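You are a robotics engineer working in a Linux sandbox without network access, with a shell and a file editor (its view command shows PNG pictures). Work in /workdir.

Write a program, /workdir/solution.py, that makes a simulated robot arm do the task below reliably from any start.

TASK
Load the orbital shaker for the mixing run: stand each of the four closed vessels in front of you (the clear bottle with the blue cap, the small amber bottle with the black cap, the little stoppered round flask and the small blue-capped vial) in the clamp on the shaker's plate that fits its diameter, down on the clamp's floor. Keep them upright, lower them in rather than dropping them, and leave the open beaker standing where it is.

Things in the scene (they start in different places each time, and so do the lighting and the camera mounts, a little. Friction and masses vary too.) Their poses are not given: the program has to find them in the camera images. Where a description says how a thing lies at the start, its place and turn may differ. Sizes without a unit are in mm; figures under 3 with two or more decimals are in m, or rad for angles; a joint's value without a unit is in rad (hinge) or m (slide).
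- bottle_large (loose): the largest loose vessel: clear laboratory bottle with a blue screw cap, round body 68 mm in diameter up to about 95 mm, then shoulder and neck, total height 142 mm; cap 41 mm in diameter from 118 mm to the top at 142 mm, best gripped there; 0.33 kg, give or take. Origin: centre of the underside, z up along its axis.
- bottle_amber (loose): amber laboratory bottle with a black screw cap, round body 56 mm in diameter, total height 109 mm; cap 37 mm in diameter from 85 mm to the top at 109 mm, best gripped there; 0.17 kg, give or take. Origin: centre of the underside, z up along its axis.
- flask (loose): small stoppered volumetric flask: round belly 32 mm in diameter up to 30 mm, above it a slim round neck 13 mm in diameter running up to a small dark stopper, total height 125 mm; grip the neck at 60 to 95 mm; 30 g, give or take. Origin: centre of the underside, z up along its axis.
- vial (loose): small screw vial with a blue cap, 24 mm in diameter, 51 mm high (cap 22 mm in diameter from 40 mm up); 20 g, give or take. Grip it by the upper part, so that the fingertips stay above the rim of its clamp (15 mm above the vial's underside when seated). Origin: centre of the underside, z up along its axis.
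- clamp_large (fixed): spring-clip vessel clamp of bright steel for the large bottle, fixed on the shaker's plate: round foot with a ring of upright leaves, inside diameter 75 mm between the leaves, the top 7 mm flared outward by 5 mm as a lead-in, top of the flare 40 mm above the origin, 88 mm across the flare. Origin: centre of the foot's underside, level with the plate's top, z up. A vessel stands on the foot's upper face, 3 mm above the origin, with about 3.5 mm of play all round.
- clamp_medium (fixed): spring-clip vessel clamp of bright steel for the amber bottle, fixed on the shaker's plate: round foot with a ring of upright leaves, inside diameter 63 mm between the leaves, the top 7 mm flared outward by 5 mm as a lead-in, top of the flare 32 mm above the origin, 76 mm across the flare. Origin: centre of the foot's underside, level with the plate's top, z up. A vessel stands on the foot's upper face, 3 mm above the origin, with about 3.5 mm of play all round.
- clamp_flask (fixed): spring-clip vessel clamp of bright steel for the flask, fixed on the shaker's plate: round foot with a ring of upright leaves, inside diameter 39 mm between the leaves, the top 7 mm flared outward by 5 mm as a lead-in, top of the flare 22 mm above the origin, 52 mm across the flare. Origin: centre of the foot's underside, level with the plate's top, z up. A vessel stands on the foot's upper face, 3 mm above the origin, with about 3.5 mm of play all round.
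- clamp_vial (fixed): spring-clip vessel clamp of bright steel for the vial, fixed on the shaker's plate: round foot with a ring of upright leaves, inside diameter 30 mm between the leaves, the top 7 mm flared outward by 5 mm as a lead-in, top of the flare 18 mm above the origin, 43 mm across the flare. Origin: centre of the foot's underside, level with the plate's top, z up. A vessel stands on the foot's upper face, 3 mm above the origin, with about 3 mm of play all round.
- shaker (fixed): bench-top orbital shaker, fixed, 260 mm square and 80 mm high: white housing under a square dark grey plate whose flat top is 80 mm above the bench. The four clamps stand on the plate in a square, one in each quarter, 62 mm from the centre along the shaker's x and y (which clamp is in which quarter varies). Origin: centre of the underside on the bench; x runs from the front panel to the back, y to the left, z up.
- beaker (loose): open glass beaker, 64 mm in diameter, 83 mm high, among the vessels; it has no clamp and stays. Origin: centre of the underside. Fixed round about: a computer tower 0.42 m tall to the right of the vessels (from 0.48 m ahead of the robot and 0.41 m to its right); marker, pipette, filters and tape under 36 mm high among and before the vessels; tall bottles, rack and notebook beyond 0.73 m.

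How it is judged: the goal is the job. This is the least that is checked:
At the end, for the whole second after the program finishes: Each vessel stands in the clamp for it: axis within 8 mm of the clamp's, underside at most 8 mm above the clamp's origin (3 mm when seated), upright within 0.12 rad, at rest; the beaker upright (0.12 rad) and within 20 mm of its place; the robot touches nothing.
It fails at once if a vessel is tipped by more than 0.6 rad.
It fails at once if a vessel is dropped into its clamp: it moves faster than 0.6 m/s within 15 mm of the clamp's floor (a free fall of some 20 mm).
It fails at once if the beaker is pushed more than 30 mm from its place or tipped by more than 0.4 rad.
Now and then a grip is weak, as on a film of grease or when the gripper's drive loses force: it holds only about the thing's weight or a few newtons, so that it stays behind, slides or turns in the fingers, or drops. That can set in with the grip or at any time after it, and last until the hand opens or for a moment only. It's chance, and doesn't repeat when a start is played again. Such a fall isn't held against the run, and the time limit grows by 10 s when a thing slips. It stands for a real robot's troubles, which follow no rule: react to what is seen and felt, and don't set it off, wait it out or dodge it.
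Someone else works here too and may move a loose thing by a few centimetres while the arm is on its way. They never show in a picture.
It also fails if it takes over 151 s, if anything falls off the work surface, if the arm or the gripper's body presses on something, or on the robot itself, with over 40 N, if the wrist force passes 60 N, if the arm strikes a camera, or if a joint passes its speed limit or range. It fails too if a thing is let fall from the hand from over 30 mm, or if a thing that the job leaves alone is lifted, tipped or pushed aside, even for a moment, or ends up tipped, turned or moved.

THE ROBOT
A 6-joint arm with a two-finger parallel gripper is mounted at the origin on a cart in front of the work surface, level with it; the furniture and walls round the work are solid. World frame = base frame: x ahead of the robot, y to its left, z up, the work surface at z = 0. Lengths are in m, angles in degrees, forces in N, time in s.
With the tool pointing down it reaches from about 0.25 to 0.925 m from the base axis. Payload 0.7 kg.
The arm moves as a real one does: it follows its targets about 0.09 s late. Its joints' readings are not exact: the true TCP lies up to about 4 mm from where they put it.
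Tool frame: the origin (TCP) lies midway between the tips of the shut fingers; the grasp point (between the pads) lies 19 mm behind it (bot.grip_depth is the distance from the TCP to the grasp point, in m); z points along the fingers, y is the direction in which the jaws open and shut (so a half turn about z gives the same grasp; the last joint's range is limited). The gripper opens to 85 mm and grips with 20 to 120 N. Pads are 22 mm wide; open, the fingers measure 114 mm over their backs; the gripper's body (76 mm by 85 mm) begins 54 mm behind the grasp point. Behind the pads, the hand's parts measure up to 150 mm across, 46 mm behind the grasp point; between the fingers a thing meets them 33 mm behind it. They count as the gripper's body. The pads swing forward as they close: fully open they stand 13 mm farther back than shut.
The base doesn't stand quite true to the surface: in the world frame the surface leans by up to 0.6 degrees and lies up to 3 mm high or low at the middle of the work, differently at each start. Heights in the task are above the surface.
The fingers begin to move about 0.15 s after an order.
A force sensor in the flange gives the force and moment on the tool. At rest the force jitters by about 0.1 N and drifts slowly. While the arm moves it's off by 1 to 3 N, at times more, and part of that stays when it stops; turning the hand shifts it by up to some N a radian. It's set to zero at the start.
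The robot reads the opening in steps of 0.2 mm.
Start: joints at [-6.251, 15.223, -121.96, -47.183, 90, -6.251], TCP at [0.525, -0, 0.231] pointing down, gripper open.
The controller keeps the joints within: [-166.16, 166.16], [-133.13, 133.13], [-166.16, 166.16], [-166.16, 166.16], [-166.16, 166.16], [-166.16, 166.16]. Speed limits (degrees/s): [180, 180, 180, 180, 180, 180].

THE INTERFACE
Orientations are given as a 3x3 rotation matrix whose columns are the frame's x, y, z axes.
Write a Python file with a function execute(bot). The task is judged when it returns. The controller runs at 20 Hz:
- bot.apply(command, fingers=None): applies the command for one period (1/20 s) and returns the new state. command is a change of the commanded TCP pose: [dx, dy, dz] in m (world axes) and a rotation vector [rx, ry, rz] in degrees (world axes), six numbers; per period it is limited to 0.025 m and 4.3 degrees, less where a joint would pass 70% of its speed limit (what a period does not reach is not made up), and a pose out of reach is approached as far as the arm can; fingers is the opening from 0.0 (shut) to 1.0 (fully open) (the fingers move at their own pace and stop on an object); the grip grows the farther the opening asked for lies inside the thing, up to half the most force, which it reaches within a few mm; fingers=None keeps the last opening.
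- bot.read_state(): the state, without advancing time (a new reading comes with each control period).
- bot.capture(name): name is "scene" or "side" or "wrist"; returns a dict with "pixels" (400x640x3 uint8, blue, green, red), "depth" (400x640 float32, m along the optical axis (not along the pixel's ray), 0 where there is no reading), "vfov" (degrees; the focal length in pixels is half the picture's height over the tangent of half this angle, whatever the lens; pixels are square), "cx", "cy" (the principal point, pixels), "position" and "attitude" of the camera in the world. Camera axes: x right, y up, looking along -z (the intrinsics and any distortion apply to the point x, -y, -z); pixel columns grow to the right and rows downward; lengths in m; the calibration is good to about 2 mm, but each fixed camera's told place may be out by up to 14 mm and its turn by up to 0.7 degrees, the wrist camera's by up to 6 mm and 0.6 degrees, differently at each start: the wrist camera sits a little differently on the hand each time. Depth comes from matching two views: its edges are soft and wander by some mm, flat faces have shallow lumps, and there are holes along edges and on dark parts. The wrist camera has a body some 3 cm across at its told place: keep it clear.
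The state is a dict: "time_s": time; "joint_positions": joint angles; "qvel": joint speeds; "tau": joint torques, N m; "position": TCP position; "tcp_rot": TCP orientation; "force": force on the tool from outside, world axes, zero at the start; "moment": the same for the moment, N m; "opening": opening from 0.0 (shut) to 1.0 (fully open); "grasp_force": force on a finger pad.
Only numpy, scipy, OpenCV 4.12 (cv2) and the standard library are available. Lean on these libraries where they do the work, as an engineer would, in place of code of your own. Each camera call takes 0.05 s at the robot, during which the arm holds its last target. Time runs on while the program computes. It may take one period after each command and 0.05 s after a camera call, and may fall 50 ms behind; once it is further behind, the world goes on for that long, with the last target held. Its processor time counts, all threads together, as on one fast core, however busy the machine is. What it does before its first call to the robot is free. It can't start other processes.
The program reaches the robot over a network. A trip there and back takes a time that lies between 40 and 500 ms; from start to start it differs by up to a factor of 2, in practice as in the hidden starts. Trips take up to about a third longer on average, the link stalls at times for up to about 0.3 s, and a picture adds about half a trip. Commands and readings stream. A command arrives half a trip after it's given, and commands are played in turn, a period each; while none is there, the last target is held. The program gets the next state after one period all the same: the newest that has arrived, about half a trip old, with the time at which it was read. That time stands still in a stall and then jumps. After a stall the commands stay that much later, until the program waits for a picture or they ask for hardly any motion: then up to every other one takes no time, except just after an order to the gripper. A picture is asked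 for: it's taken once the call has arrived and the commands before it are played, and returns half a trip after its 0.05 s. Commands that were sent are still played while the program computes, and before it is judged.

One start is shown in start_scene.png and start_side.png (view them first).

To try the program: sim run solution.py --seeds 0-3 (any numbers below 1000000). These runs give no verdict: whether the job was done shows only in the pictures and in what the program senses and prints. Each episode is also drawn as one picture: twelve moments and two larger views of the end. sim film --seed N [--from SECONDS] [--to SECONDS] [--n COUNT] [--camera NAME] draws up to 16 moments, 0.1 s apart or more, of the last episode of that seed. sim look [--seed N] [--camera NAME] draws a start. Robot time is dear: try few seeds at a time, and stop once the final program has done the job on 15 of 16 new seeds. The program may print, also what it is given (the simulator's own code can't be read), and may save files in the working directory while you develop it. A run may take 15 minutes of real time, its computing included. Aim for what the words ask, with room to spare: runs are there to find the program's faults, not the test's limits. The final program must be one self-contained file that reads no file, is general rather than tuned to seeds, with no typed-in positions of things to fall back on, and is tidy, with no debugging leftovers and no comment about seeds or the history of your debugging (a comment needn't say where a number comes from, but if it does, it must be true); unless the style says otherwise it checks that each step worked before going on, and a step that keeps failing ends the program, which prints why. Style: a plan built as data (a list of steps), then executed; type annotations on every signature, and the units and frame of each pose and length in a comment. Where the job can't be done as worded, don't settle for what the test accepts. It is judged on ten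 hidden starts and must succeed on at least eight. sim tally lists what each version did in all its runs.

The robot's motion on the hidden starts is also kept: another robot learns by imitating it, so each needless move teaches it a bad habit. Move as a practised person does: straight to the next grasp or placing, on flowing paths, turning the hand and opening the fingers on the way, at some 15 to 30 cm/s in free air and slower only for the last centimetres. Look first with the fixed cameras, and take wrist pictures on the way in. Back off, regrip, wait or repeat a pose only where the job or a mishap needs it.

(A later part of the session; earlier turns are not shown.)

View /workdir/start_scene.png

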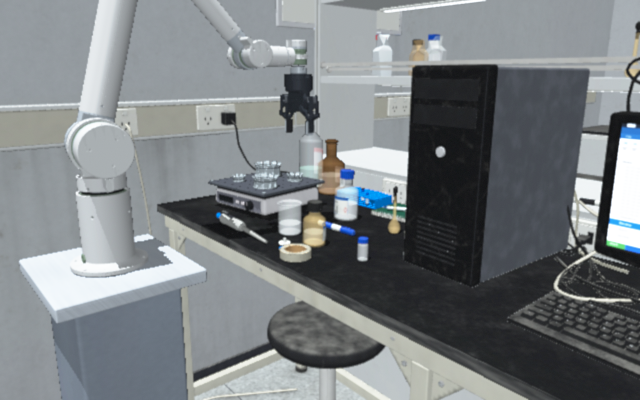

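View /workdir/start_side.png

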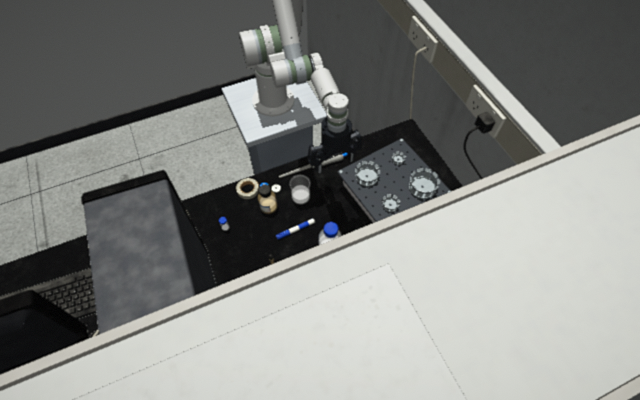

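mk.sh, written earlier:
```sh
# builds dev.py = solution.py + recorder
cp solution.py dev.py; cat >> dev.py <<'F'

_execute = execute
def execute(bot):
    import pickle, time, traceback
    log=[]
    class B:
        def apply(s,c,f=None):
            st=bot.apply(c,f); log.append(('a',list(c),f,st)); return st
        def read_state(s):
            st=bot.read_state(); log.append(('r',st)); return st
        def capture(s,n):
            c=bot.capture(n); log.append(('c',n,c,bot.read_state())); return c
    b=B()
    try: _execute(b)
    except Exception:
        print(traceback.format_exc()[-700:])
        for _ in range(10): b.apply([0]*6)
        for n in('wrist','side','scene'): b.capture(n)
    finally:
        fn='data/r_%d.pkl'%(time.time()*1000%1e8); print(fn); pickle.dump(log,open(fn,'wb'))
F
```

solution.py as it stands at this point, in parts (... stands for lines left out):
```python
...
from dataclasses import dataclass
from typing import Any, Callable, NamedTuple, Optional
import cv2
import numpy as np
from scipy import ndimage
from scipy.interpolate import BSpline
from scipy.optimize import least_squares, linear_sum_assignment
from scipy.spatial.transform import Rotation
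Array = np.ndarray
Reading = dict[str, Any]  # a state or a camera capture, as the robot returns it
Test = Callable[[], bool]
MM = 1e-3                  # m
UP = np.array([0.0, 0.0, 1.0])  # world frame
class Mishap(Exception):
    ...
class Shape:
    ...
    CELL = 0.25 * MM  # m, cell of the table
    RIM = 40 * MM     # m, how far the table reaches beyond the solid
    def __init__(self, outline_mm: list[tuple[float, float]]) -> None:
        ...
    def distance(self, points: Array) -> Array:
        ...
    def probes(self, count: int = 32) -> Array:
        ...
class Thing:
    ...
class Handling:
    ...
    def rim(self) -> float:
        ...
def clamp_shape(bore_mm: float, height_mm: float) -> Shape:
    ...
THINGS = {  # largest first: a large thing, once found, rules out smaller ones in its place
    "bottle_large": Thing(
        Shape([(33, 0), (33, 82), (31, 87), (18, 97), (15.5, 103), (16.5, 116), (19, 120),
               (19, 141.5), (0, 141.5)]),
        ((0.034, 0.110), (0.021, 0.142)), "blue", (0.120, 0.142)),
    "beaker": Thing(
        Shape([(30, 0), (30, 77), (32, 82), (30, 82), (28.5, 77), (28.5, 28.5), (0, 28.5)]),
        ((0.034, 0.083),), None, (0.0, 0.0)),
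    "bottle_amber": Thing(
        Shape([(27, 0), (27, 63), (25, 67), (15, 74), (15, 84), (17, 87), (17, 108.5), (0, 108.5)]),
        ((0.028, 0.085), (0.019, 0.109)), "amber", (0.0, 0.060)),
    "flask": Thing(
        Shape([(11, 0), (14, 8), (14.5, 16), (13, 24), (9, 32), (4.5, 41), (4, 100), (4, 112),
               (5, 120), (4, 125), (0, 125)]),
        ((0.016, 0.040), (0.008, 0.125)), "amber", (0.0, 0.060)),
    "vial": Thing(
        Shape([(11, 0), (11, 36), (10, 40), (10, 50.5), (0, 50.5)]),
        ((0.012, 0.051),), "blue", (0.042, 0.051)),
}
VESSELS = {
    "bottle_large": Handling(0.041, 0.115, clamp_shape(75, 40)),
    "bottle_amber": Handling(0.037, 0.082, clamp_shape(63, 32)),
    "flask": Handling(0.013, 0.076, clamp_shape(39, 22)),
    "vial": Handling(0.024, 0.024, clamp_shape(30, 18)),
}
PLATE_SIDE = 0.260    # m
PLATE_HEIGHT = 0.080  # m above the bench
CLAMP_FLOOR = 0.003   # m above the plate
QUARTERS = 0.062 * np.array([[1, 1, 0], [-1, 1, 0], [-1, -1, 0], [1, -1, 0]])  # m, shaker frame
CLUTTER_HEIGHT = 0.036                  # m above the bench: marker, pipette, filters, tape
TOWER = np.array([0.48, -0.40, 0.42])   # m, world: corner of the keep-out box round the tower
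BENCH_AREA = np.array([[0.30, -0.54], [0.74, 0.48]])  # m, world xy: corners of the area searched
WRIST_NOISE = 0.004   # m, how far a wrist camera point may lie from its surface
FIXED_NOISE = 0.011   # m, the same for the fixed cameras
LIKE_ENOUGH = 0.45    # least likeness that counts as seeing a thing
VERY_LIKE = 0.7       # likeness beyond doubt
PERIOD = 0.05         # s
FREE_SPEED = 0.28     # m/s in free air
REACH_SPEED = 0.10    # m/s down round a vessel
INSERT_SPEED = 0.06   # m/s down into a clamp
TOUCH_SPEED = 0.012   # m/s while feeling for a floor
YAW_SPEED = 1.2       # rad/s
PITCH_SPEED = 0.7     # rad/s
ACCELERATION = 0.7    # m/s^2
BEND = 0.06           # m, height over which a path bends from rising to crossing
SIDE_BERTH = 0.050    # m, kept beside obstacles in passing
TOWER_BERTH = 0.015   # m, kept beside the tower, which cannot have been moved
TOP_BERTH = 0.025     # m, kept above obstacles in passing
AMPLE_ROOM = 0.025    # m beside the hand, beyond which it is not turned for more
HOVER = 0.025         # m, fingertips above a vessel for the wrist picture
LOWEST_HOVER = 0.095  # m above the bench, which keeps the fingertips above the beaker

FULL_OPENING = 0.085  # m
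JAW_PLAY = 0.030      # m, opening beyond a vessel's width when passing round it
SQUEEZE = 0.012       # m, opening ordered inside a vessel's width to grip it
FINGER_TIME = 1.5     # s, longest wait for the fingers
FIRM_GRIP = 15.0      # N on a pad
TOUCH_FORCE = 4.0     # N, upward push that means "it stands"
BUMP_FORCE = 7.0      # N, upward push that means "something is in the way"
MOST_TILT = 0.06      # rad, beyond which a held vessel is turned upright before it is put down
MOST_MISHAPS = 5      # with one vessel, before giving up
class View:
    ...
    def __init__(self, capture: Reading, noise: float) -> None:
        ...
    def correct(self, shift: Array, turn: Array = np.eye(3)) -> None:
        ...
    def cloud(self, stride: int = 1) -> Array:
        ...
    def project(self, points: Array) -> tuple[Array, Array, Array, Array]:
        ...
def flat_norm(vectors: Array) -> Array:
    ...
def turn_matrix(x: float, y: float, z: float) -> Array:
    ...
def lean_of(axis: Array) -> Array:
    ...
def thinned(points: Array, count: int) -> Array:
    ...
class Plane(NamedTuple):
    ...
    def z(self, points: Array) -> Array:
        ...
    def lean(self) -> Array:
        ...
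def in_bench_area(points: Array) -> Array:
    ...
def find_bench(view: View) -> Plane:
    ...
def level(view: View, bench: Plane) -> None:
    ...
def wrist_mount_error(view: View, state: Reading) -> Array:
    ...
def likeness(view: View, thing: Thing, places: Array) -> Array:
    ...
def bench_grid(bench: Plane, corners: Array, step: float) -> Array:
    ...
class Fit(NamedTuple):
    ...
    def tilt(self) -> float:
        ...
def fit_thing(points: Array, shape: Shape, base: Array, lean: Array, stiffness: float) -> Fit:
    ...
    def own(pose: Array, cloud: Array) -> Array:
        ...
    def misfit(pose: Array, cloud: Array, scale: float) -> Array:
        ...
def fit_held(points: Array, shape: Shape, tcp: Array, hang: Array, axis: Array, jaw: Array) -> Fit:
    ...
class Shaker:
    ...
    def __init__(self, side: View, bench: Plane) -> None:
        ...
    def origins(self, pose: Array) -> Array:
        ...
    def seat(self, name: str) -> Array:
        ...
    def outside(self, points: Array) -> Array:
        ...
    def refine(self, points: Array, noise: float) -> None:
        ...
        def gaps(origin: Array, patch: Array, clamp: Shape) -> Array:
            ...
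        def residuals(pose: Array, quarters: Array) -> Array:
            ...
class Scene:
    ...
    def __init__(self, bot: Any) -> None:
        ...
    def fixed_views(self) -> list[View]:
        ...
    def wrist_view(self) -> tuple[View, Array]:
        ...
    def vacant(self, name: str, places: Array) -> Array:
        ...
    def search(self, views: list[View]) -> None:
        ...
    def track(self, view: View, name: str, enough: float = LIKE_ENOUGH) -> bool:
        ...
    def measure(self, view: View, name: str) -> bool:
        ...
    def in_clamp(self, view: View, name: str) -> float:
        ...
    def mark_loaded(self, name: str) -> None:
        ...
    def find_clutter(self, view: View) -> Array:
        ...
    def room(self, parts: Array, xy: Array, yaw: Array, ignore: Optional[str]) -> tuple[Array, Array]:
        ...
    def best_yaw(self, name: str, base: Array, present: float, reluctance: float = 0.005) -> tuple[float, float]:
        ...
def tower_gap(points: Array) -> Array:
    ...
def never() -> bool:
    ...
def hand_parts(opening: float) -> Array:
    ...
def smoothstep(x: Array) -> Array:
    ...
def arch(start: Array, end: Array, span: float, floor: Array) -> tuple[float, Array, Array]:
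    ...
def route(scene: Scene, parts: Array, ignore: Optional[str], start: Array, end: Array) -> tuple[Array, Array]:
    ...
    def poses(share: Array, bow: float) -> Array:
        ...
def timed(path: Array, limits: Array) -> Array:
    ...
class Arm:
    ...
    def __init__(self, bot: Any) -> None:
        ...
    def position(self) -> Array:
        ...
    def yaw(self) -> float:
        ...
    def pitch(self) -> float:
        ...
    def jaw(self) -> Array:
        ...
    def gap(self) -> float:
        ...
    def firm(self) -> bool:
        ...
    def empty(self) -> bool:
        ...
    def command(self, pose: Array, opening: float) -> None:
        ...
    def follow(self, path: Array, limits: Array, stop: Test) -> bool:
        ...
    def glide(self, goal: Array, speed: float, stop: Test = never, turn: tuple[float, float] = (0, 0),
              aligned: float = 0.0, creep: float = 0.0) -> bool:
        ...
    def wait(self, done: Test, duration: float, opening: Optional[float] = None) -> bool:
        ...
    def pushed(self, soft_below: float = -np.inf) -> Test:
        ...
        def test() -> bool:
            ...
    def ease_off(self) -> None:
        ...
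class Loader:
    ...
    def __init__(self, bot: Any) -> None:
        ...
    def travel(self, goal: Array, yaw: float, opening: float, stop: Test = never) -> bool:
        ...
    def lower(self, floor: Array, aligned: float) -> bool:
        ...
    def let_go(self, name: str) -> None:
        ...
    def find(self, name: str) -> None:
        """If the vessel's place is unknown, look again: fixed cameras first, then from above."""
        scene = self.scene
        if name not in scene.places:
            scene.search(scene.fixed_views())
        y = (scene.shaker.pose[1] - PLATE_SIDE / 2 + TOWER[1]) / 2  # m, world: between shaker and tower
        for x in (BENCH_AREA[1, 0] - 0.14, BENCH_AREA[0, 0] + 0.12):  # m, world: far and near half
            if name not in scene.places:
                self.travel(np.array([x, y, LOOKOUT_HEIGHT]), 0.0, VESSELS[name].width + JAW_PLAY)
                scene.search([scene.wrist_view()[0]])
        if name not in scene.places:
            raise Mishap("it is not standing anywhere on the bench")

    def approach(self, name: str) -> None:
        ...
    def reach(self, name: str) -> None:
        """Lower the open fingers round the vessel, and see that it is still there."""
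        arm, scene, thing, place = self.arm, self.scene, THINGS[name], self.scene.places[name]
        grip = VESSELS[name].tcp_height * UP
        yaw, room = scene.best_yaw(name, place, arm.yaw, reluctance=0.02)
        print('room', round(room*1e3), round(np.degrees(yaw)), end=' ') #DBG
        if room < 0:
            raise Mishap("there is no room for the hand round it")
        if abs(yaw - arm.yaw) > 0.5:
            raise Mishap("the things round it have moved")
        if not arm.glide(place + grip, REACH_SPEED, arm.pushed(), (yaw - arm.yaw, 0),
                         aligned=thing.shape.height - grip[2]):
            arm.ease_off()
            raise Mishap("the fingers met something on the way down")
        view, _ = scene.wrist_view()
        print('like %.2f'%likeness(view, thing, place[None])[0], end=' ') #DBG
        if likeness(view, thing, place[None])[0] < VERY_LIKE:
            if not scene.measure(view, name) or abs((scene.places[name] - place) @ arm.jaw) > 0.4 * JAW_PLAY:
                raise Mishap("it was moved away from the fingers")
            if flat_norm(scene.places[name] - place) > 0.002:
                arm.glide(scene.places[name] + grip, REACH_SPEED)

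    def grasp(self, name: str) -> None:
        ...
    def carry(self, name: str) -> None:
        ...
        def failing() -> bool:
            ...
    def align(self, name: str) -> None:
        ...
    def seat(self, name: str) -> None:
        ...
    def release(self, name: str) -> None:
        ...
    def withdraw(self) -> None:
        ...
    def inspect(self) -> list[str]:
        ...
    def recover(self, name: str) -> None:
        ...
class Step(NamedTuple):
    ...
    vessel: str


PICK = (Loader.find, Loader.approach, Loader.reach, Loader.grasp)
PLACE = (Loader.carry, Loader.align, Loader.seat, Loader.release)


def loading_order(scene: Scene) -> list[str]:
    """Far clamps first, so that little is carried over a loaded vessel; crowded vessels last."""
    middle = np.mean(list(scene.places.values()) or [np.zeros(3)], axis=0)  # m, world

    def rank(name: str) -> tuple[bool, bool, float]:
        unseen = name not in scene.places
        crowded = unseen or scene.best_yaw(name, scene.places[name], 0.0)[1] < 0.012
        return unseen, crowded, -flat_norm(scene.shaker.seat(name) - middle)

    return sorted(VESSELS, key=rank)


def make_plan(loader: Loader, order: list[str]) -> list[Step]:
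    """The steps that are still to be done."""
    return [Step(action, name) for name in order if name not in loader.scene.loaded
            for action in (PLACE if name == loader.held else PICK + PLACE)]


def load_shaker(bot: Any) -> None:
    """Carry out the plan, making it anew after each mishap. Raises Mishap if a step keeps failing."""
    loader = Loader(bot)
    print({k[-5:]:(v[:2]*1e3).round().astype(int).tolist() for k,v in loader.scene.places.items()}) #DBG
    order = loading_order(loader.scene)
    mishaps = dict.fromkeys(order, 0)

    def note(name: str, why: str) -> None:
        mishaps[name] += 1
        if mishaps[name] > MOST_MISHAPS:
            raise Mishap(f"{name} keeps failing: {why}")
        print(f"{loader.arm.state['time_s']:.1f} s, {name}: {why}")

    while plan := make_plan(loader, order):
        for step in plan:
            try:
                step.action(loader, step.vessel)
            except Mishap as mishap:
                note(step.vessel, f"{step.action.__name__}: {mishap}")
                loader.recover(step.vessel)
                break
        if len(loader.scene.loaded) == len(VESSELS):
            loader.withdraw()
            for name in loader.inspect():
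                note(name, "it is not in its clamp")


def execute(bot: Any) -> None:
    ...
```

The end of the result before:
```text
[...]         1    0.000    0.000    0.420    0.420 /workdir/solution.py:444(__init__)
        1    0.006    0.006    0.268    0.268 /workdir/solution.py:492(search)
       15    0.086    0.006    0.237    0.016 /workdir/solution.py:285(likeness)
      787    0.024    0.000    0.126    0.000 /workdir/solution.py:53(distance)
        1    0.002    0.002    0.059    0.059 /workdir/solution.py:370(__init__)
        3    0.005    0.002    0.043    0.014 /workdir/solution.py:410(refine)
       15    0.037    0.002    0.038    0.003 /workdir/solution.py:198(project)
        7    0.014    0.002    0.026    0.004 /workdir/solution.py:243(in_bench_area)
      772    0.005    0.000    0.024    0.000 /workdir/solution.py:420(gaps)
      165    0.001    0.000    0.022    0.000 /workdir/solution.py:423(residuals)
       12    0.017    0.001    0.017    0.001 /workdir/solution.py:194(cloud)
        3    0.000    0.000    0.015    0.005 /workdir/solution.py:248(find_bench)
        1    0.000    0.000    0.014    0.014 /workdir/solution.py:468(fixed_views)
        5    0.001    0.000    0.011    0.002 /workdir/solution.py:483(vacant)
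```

```bash
cd /workdir; cat > ed.py <<'E'
a=open('solution.py').read()
def rep(x,y):
    global a
    assert a.count(x)==1,(a.count(x),x); a=a.replace(x,y)
def between(x,y,new):
    global a
    i=a.index(x); j=a.index(y,i) if y else len(a); a=a[:i]+new+a[j:]
def save(): open('solution.py','w').write(a)
E
python3 - <<'E'
from ed import *
rep('''above the beaker
''','''above the beaker
LOOKOUT_HEIGHT = 0.25  # m, world: TCP height from which the wrist camera searches the bench
''')
rep('scene.search(scene.fixed_views())','scene.search([scene.wrist_view()[0], *scene.fixed_views()])')
rep('if room < 0:','if room < -0.003:  # the cylinders that stand for the hand are that much oversize')
between('def loading_order','def load_shaker','''def loading_order(scene: Scene) -> list[str]:
    """Far clamps first, so that little is carried over a loaded vessel."""
    middle = np.mean(list(scene.places.values()) or [np.zeros(3)], axis=0)  # m, world
    return sorted(VESSELS, key=lambda name: -flat_norm(scene.shaker.seat(name) - middle))


def make_plan(loader: Loader, order: list[str]) -> list[Step]:
    """The steps still to be done: any held vessel first, crowded and unseen ones last."""
    scene = loader.scene

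    def rank(name: str) -> tuple[bool, bool, bool]:
        unseen = name not in scene.places
        return name != loader.held, unseen, unseen or scene.best_yaw(name, scene.places[name], 0.0)[1] < 0.012

    return [Step(action, name) for name in sorted(order, key=rank) if name not in scene.loaded
            for action in (PLACE if name == loader.held else PICK + PLACE)]


''')
save()
E
sh mk.sh; sim run dev.py --seeds 8-17 | grep -v -e drawn -e printed | sed 's/peaks (.*limit)//'
```

```text
seed 8: ran (36.93 s, 0.45 s of it while the program computed)
  : {'wrist_N': 12.6, 'joint_speed': 0.29}; upsets: ['bottle_large was moved 16 mm at 12.1 s']
    {'large': [464, 8], 'eaker': [620, -84], 'amber': [412, -400], 'flask': [484, -264]}
    2.9 bottle_amber [ 416. -401.   -0.] [ 4. -1. -2.] 35 room 14 30 like 0.97 held [  0.6   0.  -82.3] [0. 0.] 3614 seat [0.4 0.7 1.5] touch True [ 1.1  0.2 -0.3]
    12.1 bottle_large [473.  18.  -1.] [ 9. 10. -1.] 30 room 182 30 like 0.93 held [   1.4   -0.8 -115.1] [0.   0.01] 4645 seat [-0.3 -0.1 -0.2] touch True [ 0.4  0.  -0.7]
    20.2 flask [ 486. -264.   -0.] [ 2. -0. -1.] 30 room 70 30 like 0.93 held [  0.2  -0.1 -75.5] [0.01 0.01] 994 seat [ 0.2  0.  -0.6] touch True [0.9 0.1 0. ]
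    28.6 vial [ 639. -309.   -1.] [-1. -1. -1.] 30 room 25 30 like 0.96 held [  0.2   0.1 -24. ] [0.01 0.01] 1136 seat [0.9 0.  0.4] touch True [1.4 0.2 0.1]
    {'large': [0.12, 0.01, 0.61], 'amber': [0.6, 0.94, 0.39], 'flask': [0.06, 0.69, 0.05], 'vial': [0.98, 0.75, 0.51]}
    All four vessels stand in their clamps.
    data/r_16166443.pkl
seed 9: ran (35.27 s, 0.48 s of it while the program computed)
  : {'wrist_N': 13.16, 'joint_speed': 0.25}; upsets: ['bottle_large was moved 22 mm at 10.5 s']
    {'large': [440, -268], 'eaker': [488, -20], 'amber': [624, -296], 'flask': [484, -144], 'vial': [660, -76]}
    2.1 vial [663. -76.  -3.] [ 3. -0. -0.] 0 room 95 0 like 0.94 held [ -0.2  -0.2 -23.8] [0. 0.] 1153 seat [2.1 0.3 0.2] touch True [1.1 0.1 0.1]
    9.9 flask [ 484. -144.   -1.] [ 0. -0. -0.] 0 room 51 0 like 0.89 held [ -0.4  -0.2 -75.1] [0. 0.] 1031 seat [-1.8  0.1  0.4] touch True [1.3 0.4 0.1]
    18.6 bottle_amber [ 612. -302.   -2.] [-12.  -6.  -1.] 0 room 25 0 like 0.96 held [ -0.7  -1.1 -82.1] [0.   0.01] 3576 seat [ 0.  -1.1 -0.7] touch True [ 1.2  0.1 -0.1]
    26.9 bottle_large [ 413. -287.   -0.] [-19. -11.   0.] 0 room 69 0 like 0.92 held [   0.2   -0.9 -115.1] [-0.    0.01] 4725 seat [ 0.  -0.1  0.4] touch True [0.9 0.1 0. ]
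    {'large': [0.94, 0.87, 0.73], 'amber': [0.45, 0.94, 0.51], 'flask': [0.94, 0.59, 0.15], 'vial': [0.95, 0.91, 0.0]}
    All four vessels stand in their clamps.
    data/r_16163901.pkl
seed 10: ran (31.06 s, 0.53 s of it while the program computed)
  : {'wrist_N': 10.53, 'joint_speed': 0.34}
    {'large': [468, -172], 'eaker': [460, -264], 'amber': [660, -4], 'flask': [612, -160], 'vial': [452, -32]}
    1.9 bottle_large [ 464. -171.    0.] [-4.  1.  0.] 0 room 130 0 like 0.93 held [ 1.000e-01  1.600e+00 -1.158e+02] [ 0.   -0.01] 4444 seat [ 2.   1.1 -1.6] touch True [ 1.   0.3 -0.7]
    9.9 bottle_amber [664.  -6.  -1.] [ 4. -2. -0.] 50 room 28 50 like 0.71 held [ -0.8   0.9 -82.4] [ 0.   -0.01] 3430 seat [ 0.4 -0.7  0.8] touch True [ 1.1  0.1 -1. ]
    17.2 flask [ 612. -159.   -0.] [0. 1. 1.] 50 room 136 50 like 0.90 held [ -0.1   0.4 -75.5] [ 0.01 -0.01] 957 seat [-2.1  0.4 -0.4] touch True [0.8 0.  0.2]
    23.9 vial [453. -32.   2.] [-3.  0.  0.] 50 room 79 50 like 0.96 held [ -0.2   0.6 -24.3] [ 0.01 -0.01] 1063 seat [ 1.1 -1.4  0.6] touch True [ 0.8  0.9 -0.1]
    {'large': [0.06, 0.68, 0.66], 'amber': [0.45, 0.89, 0.57], 'flask': [0.06, 0.37, 0.17], 'vial': [0.97, 0.23, 0.55]}
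    All four vessels stand in their clamps.
    data/r_16144609.pkl
seed 11: ran (37.8 s, 0.64 s of it while the program computed)
  : {'wrist_N': 19.7, 'joint_speed': 0.25}
    {'large': [632, -260], 'eaker': [460, -76], 'amber': [448, -264], 'vial': [480, -196]}
    2.3 bottle_large [ 633. -258.   -4.] [ 1.  2. -2.] 0 room 69 0 like 0.87 held [  -1.5   -1.9 -117.7] [0.   0.01] 4300 seat [1.4 0.2 2. ] touch True [0.9 0.8 0.6]
    10.8 bottle_amber [ 446. -263.   -4.] [-2.  1. -2.] 0 room 71 0 like 0.90 12.6 s, bottle_amber: carry: the grip faded for a moment
    13.0 s, bottle_amber: carry: it slipped out of the fingers
    13.6 bottle_amber [ 444. -260.   -4.] [-0. -0. -0.] 0 room 74 0 like 0.93 held [  0.1  -1.9 -82.2] [-0.    0.01] 3432 seat [ 0.2  0.  -0.6] touch True [1.3 0.  0.1]
    21.0 vial [ 479. -197.   -3.] [ 3. -1. -1.] 0 room 24 -15 like 0.96 held [  0.8  -0.4 -23.2] [-0.01  0.01] 1121 seat [0.  0.8 0.3] touch True [1.1 0.1 0.2]
    30.2 flask [700. -21.  -4.] [ 0. -1.  1.] 0 room 82 0 like 0.96 held [  0.1  -0.9 -75.3] [0.   0.01] 1039 seat [ 0.9 -0.7  0.8] touch True [1.3 0.2 0.3]
    {'large': [0.23, 0.7, 0.69], 'amber': [0.91, 0.93, 0.74], 'flask': [0.95, 0.82, 0.07], 'vial': [0.0, 0.92, 0.65]}
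    All four vessels stand in their clamps.
    data/r_16190721.pkl
seed 12: ran (39.24 s, 0.53 s of it while the program computed)
  : {'wrist_N': 12.24, 'joint_speed': 0.4}
    {'large': [376, -360], 'eaker': [632, -216], 'amber': [712, 40], 'flask': [524, 68], 'vial': [472, -240]}
    2.3 vial [ 473. -241.    1.] [ 1. -1.  1.] 0 room 62 0 like 0.98 held [  0.1   0.2 -23.4] [-0. -0.] 1200 seat [ 0.7  0.2 -1.7] touch True [ 1.2  0.4 -0.1]
    10.5 bottle_amber [713.  37.   1.] [ 1. -3. -0.] 0 room 128 0 like 0.89 held [ -0.2  -0.5 -82.2] [-0.  0.] 3522 seat [ 0.2 -0.1  0.4] touch True [ 1.2  0.3 -0.5]
    18.8 bottle_large [ 371. -352.    1.] [-5.  8.  1.] 0 room 37 0 like 0.97 held [   0.     1.4 -115.8] [-0. -0.] 4631 seat [-1.4  0.4 -0.1] touch True [ 1.   0.2 -0.5]
    27.1 flask [525.  68.   0.] [ 1. -0. -0.] 80 room 27 80 like 0.93 touch False [ 0.6  0.  -1.8]
    31.0 s, flask: carry: the grip faded, so it was put back
    31.7 flask [523.  68.  -0.] [-2.  0. -0.] 80 room 27 80 like 0.93 held [  0.1   0.9 -75.6] [-0. -0.] 1027 seat [ 0.8 -1.1  0.3] touch True [0.6 1.4 0.1]
    {'large': [0.93, 0.89, 0.7], 'amber': [0.21, 0.89, 0.68], 'flask': [0.91, 0.59, 0.06], 'vial': [0.73, 0.84, 0.4]}
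    All four vessels stand in their clamps.
    data/r_16206785.pkl
seed 13: ran (30.78 s, 0.58 s of it while the program computed)
  : {'wrist_N': 14.21, 'joint_speed': 0.34}; upsets: ['bottle_large was moved 32 mm at 3.0 s']
    {'large': [648, -136], 'eaker': [644, -240], 'amber': [424, -432], 'flask': [448, 40], 'vial': [428, -208]}
    1.8 flask [449.  41.  -0.] [1. 1. 1.] 0 room 35 0 like 0.93 held [ -0.5  -0.3 -76. ] [0. 0.] 1066 seat [-0.2 -0.5  1.5] touch True [ 0.9  0.6 -0.1]
    9.8 vial [ 427. -206.   -0.] [-1.  2.  0.] 0 room 26 0 like 0.97 held [ -0.2  -0.2 -23.9] [0. 0.] 1148 seat [ 1.1 -0.3 -0.4] touch True [1.1 0.5 0.1]
    18.2 bottle_large [ 633. -164.   -2.] [-15. -28.  -1.] 0 room 163 0 like 0.94 held [   0.8   -0.2 -114.9] [-0.01  0.  ] 4895 seat [-0.3 -0.6 -1. ] touch False [0.8 0.2 0.3]
    27.6 bottle_amber [ 431. -425.   -2.] [ 7.  7. -1.] 45 room -4 35 27.6 s, bottle_amber: reach: there is no room for the hand round it
    28.3 bottle_amber [ 431. -425.   -2.] [ 0. -0.  0.] 35 room -4 35 28.3 s, bottle_amber: reach: there is no room for the hand round it
    28.6 bottle_amber [ 431. -425.   -2.] [-0. -0. -0.] 35 room -4 35 28.6 s, bottle_amber: reach: there is no room for the hand round it
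    28.8 bottle_amber [ 431. -425.   -2.] [-0.  0.  0.] 35 room -4 35 28.8 s, bottle_amber: reach: there is no room for the hand round it
    29.0 bottle_amber [ 431. -425.   -2.] [ 0. -0.  0.] 35 room -5 35 29.0 s, bottle_amber: reach: there is no room for the hand round it
    29.2 bottle_amber [ 431. -425.   -2.] [ 0. -0. -0.] 35 room -5 35 Stopped: bottle_amber keeps failing: reach: there is no room for the hand round it
    data/r_16214707.pkl
seed 14: ran (10.97 s, 0.47 s of it while the program computed)
  : {'wrist_N': 36.74, 'joint_speed': 0.29}
    {'large': [636, -304], 'eaker': [448, -320], 'amber': [664, -56], 'flask': [432, -132], 'vial': [508, -24]}
    1.9 flask [ 434. -131.   -1.] [2. 1. 2.] 0 room 116 0 like 0.92 held [ -0.2   0.3 -75.9] [-0. -0.] 1058 seat [-1.3 -0.7 -1.5] touch True [ 3.5  2.1 38.1]
    6.3 s, flask: seat: it did not go down to the clamp's floor
    held [ -0.    0.4 -75.5] [-0. -0.] 1077 seat [ 1.8 -8.3  0.2] touch True [ 1.5 10.3 38.2]
    6.9 s, flask: seat: it did not go down to the clamp's floor
    held [ -0.2   0.6 -75.7] [-0.01 -0.  ] 1027 seat [ 2.  -6.5  0.1] touch True [ 0.5 10.8 37.9]
    7.6 s, flask: seat: it did not go down to the clamp's floor
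    held [ -0.3   0.6 -75.9] [-0.   -0.01] 1053 seat [ 0.3 -0.   0. ] touch True [ 1.8  5.  37.4]
    8.3 s, flask: seat: it did not go down to the clamp's floor
    held [ -0.    0.7 -75.6] [-0.   -0.01] 1080 seat [ 0.6 -0.2  0. ] touch True [ 1.3  4.9 37.8]
    8.9 s, flask: seat: it did not go down to the clamp's floor
    held [  0.    0.8 -75.7] [-0.   -0.01] 1043 seat [ 0.6 -0.3  0. ] touch True [ 1.4  4.8 37.6]
    Stopped: flask keeps failing: seat: it did not go down to the clamp's floor
    data/r_16192856.pkl
seed 15: ran (35.22 s, 0.53 s of it while the program computed)
  : {'wrist_N': 14.08, 'joint_speed': 0.31}
    {'large': [616, -248], 'eaker': [428, -184], 'amber': [432, -80], 'flask': [592, 36], 'vial': [368, -344]}
    2.1 flask [593.  37.  -3.] [1. 1. 1.] 45 room 23 45 like 0.89 held [  0.2   1.2 -75.3] [ 0.01 -0.01] 1052 seat [ 1.  -0.7 -1.1] touch True [ 0.5  1.1 -0.1]
    10.4 bottle_large [ 619. -250.   -6.] [ 3. -2.  2.] 45 room 92 45 like 0.93 held [  -0.4    1.2 -115.4] [ 0.   -0.01] 4838 seat [-0.6 -0.7  1. ] touch True [ 1.   0.2 -0.1]
    18.7 bottle_amber [432. -80.  -4.] [ 0.  0. -0.] 45 room 36 45 like 0.90 held [  0.3   0.9 -82.4] [ 0.01 -0.01] 3796 seat [-0.4  0.5 -1.6] touch True [1.2 0.2 0.4]
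    26.5 vial [ 374. -348.   -6.] [ 6. -4.  0.] 45 room 50 45 like 0.95 held [  0.5   1.  -23.6] [ 0.01 -0.01] 1226 seat [ 1.6 -0.4  1.5] touch True [1.1 1.3 0.8]
    {'large': [0.25, 0.91, 0.41], 'amber': [0.13, 0.65, 0.81], 'flask': [0.03, 0.37, 0.12], 'vial': [0.97, 0.64, 0.6]}
    All four vessels stand in their clamps.
    data/r_16266106.pkl
seed 16: ran (40.57 s, 0.47 s of it while the program computed)
  : {'wrist_N': 13.03, 'joint_speed': 0.27}; upsets: ['bottle_large was moved 20 mm at 1.3 s']
    {'large': [724, -12], 'eaker': [484, -280], 'amber': [396, -356], 'flask': [440, -140], 'vial': [660, -212]}
    2.2 vial [ 662. -210.    3.] [2. 2. 0.] 0 room 101 0 like 0.98 touch False [-0.1 -1.1 -3. ]
    7.7 s, vial: carry: the grip faded, so it was put back
    8.4 vial [ 663. -211.    2.] [ 0. -0. -0.] 0 room 101 0 like 0.98 held [  0.1   0.  -23.7] [0.01 0.01] 1187 seat [1.  0.4 0.6] touch True [1.  0.3 0.1]
    17.1 bottle_amber [ 394. -354.    3.] [-2.  2. -2.] 5 room 32 5 like 0.92 held [ -0.5  -0.6 -82.4] [0.02 0.01] 3575 seat [ 0.4 -0.5  0.5] touch True [ 0.9  0.5 -0.5]
    25.5 bottle_large [734. -14.   1.] [10. -2.  0.] 5 room 218 5 like 0.85 held [  -0.5   -1.5 -115.6] [0.02 0.01] 4479 seat [-1.4  0.2 -1.1] touch True [ 1.   0.1 -0.3]
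    32.7 flask [ 438. -139.    3.] [-2.  1. -0.] 5 room 72 5 like 0.92 held [ -0.1  -0.4 -76.2] [0.01 0.01] 1104 seat [ 0.9 -0.8  0.7] touch True [ 1.3  0.3 -0. ]
    {'large': [0.3, 0.66, 0.78], 'amber': [0.85, 0.86, 0.47], 'flask': [0.94, 0.58, 0.03], 'vial': [0.55, 0.04, 0.46]}
    All four vessels stand in their clamps.
    data/r_16262323.pkl
seed 17: ran (33.07 s, 0.49 s of it while the program computed)
  : {'wrist_N': 11.75, 'joint_speed': 0.29}
    {'large': [476, -44], 'eaker': [464, -192], 'amber': [648, -160], 'flask': [652, -40], 'vial': [384, -388]}
    2.1 bottle_amber [ 660. -159.   -1.] [12.  1. -1.] 0 room 44 0 like 0.88 held [ -0.1   0.  -82.3] [ 0.01 -0.  ] 3487 seat [1.2 0.1 1.2] touch True [ 1.3  0.2 -0.6]
    9.8 bottle_large [474. -41.  -0.] [-2.  3. -1.] 0 room 161 0 like 0.97 held [  -0.3    1.9 -115.7] [ 0.01 -0.01] 4556 seat [-0.7 -0.1 -0.3] touch True [ 0.7  0.1 -0.6]
    17.1 flask [653. -38.   0.] [ 1.  2. -0.] 0 room 61 0 like 0.96 held [  0.3   0.  -75.7] [-0. -0.] 1019 seat [ 0.6 -0.3 -0.1] touch True [ 1.1  0.3 -0.3]
    24.9 vial [ 383. -387.   -2.] [-1.  1. -2.] 25 room 32 25 like 0.78 held [  0.    0.1 -23.6] [-0. -0.] 1226 seat [-0.1  0.1 -0. ] touch True [ 0.6  0.  -0. ]
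    {'large': [0.36, 0.86, 0.52], 'amber': [0.0, 0.93, 0.45], 'flask': [0.09, 0.74, 0.12], 'vial': [0.96, 0.9, 0.67]}
    All four vessels stand in their clamps.
    data/r_16253283.pkl
10 run
```

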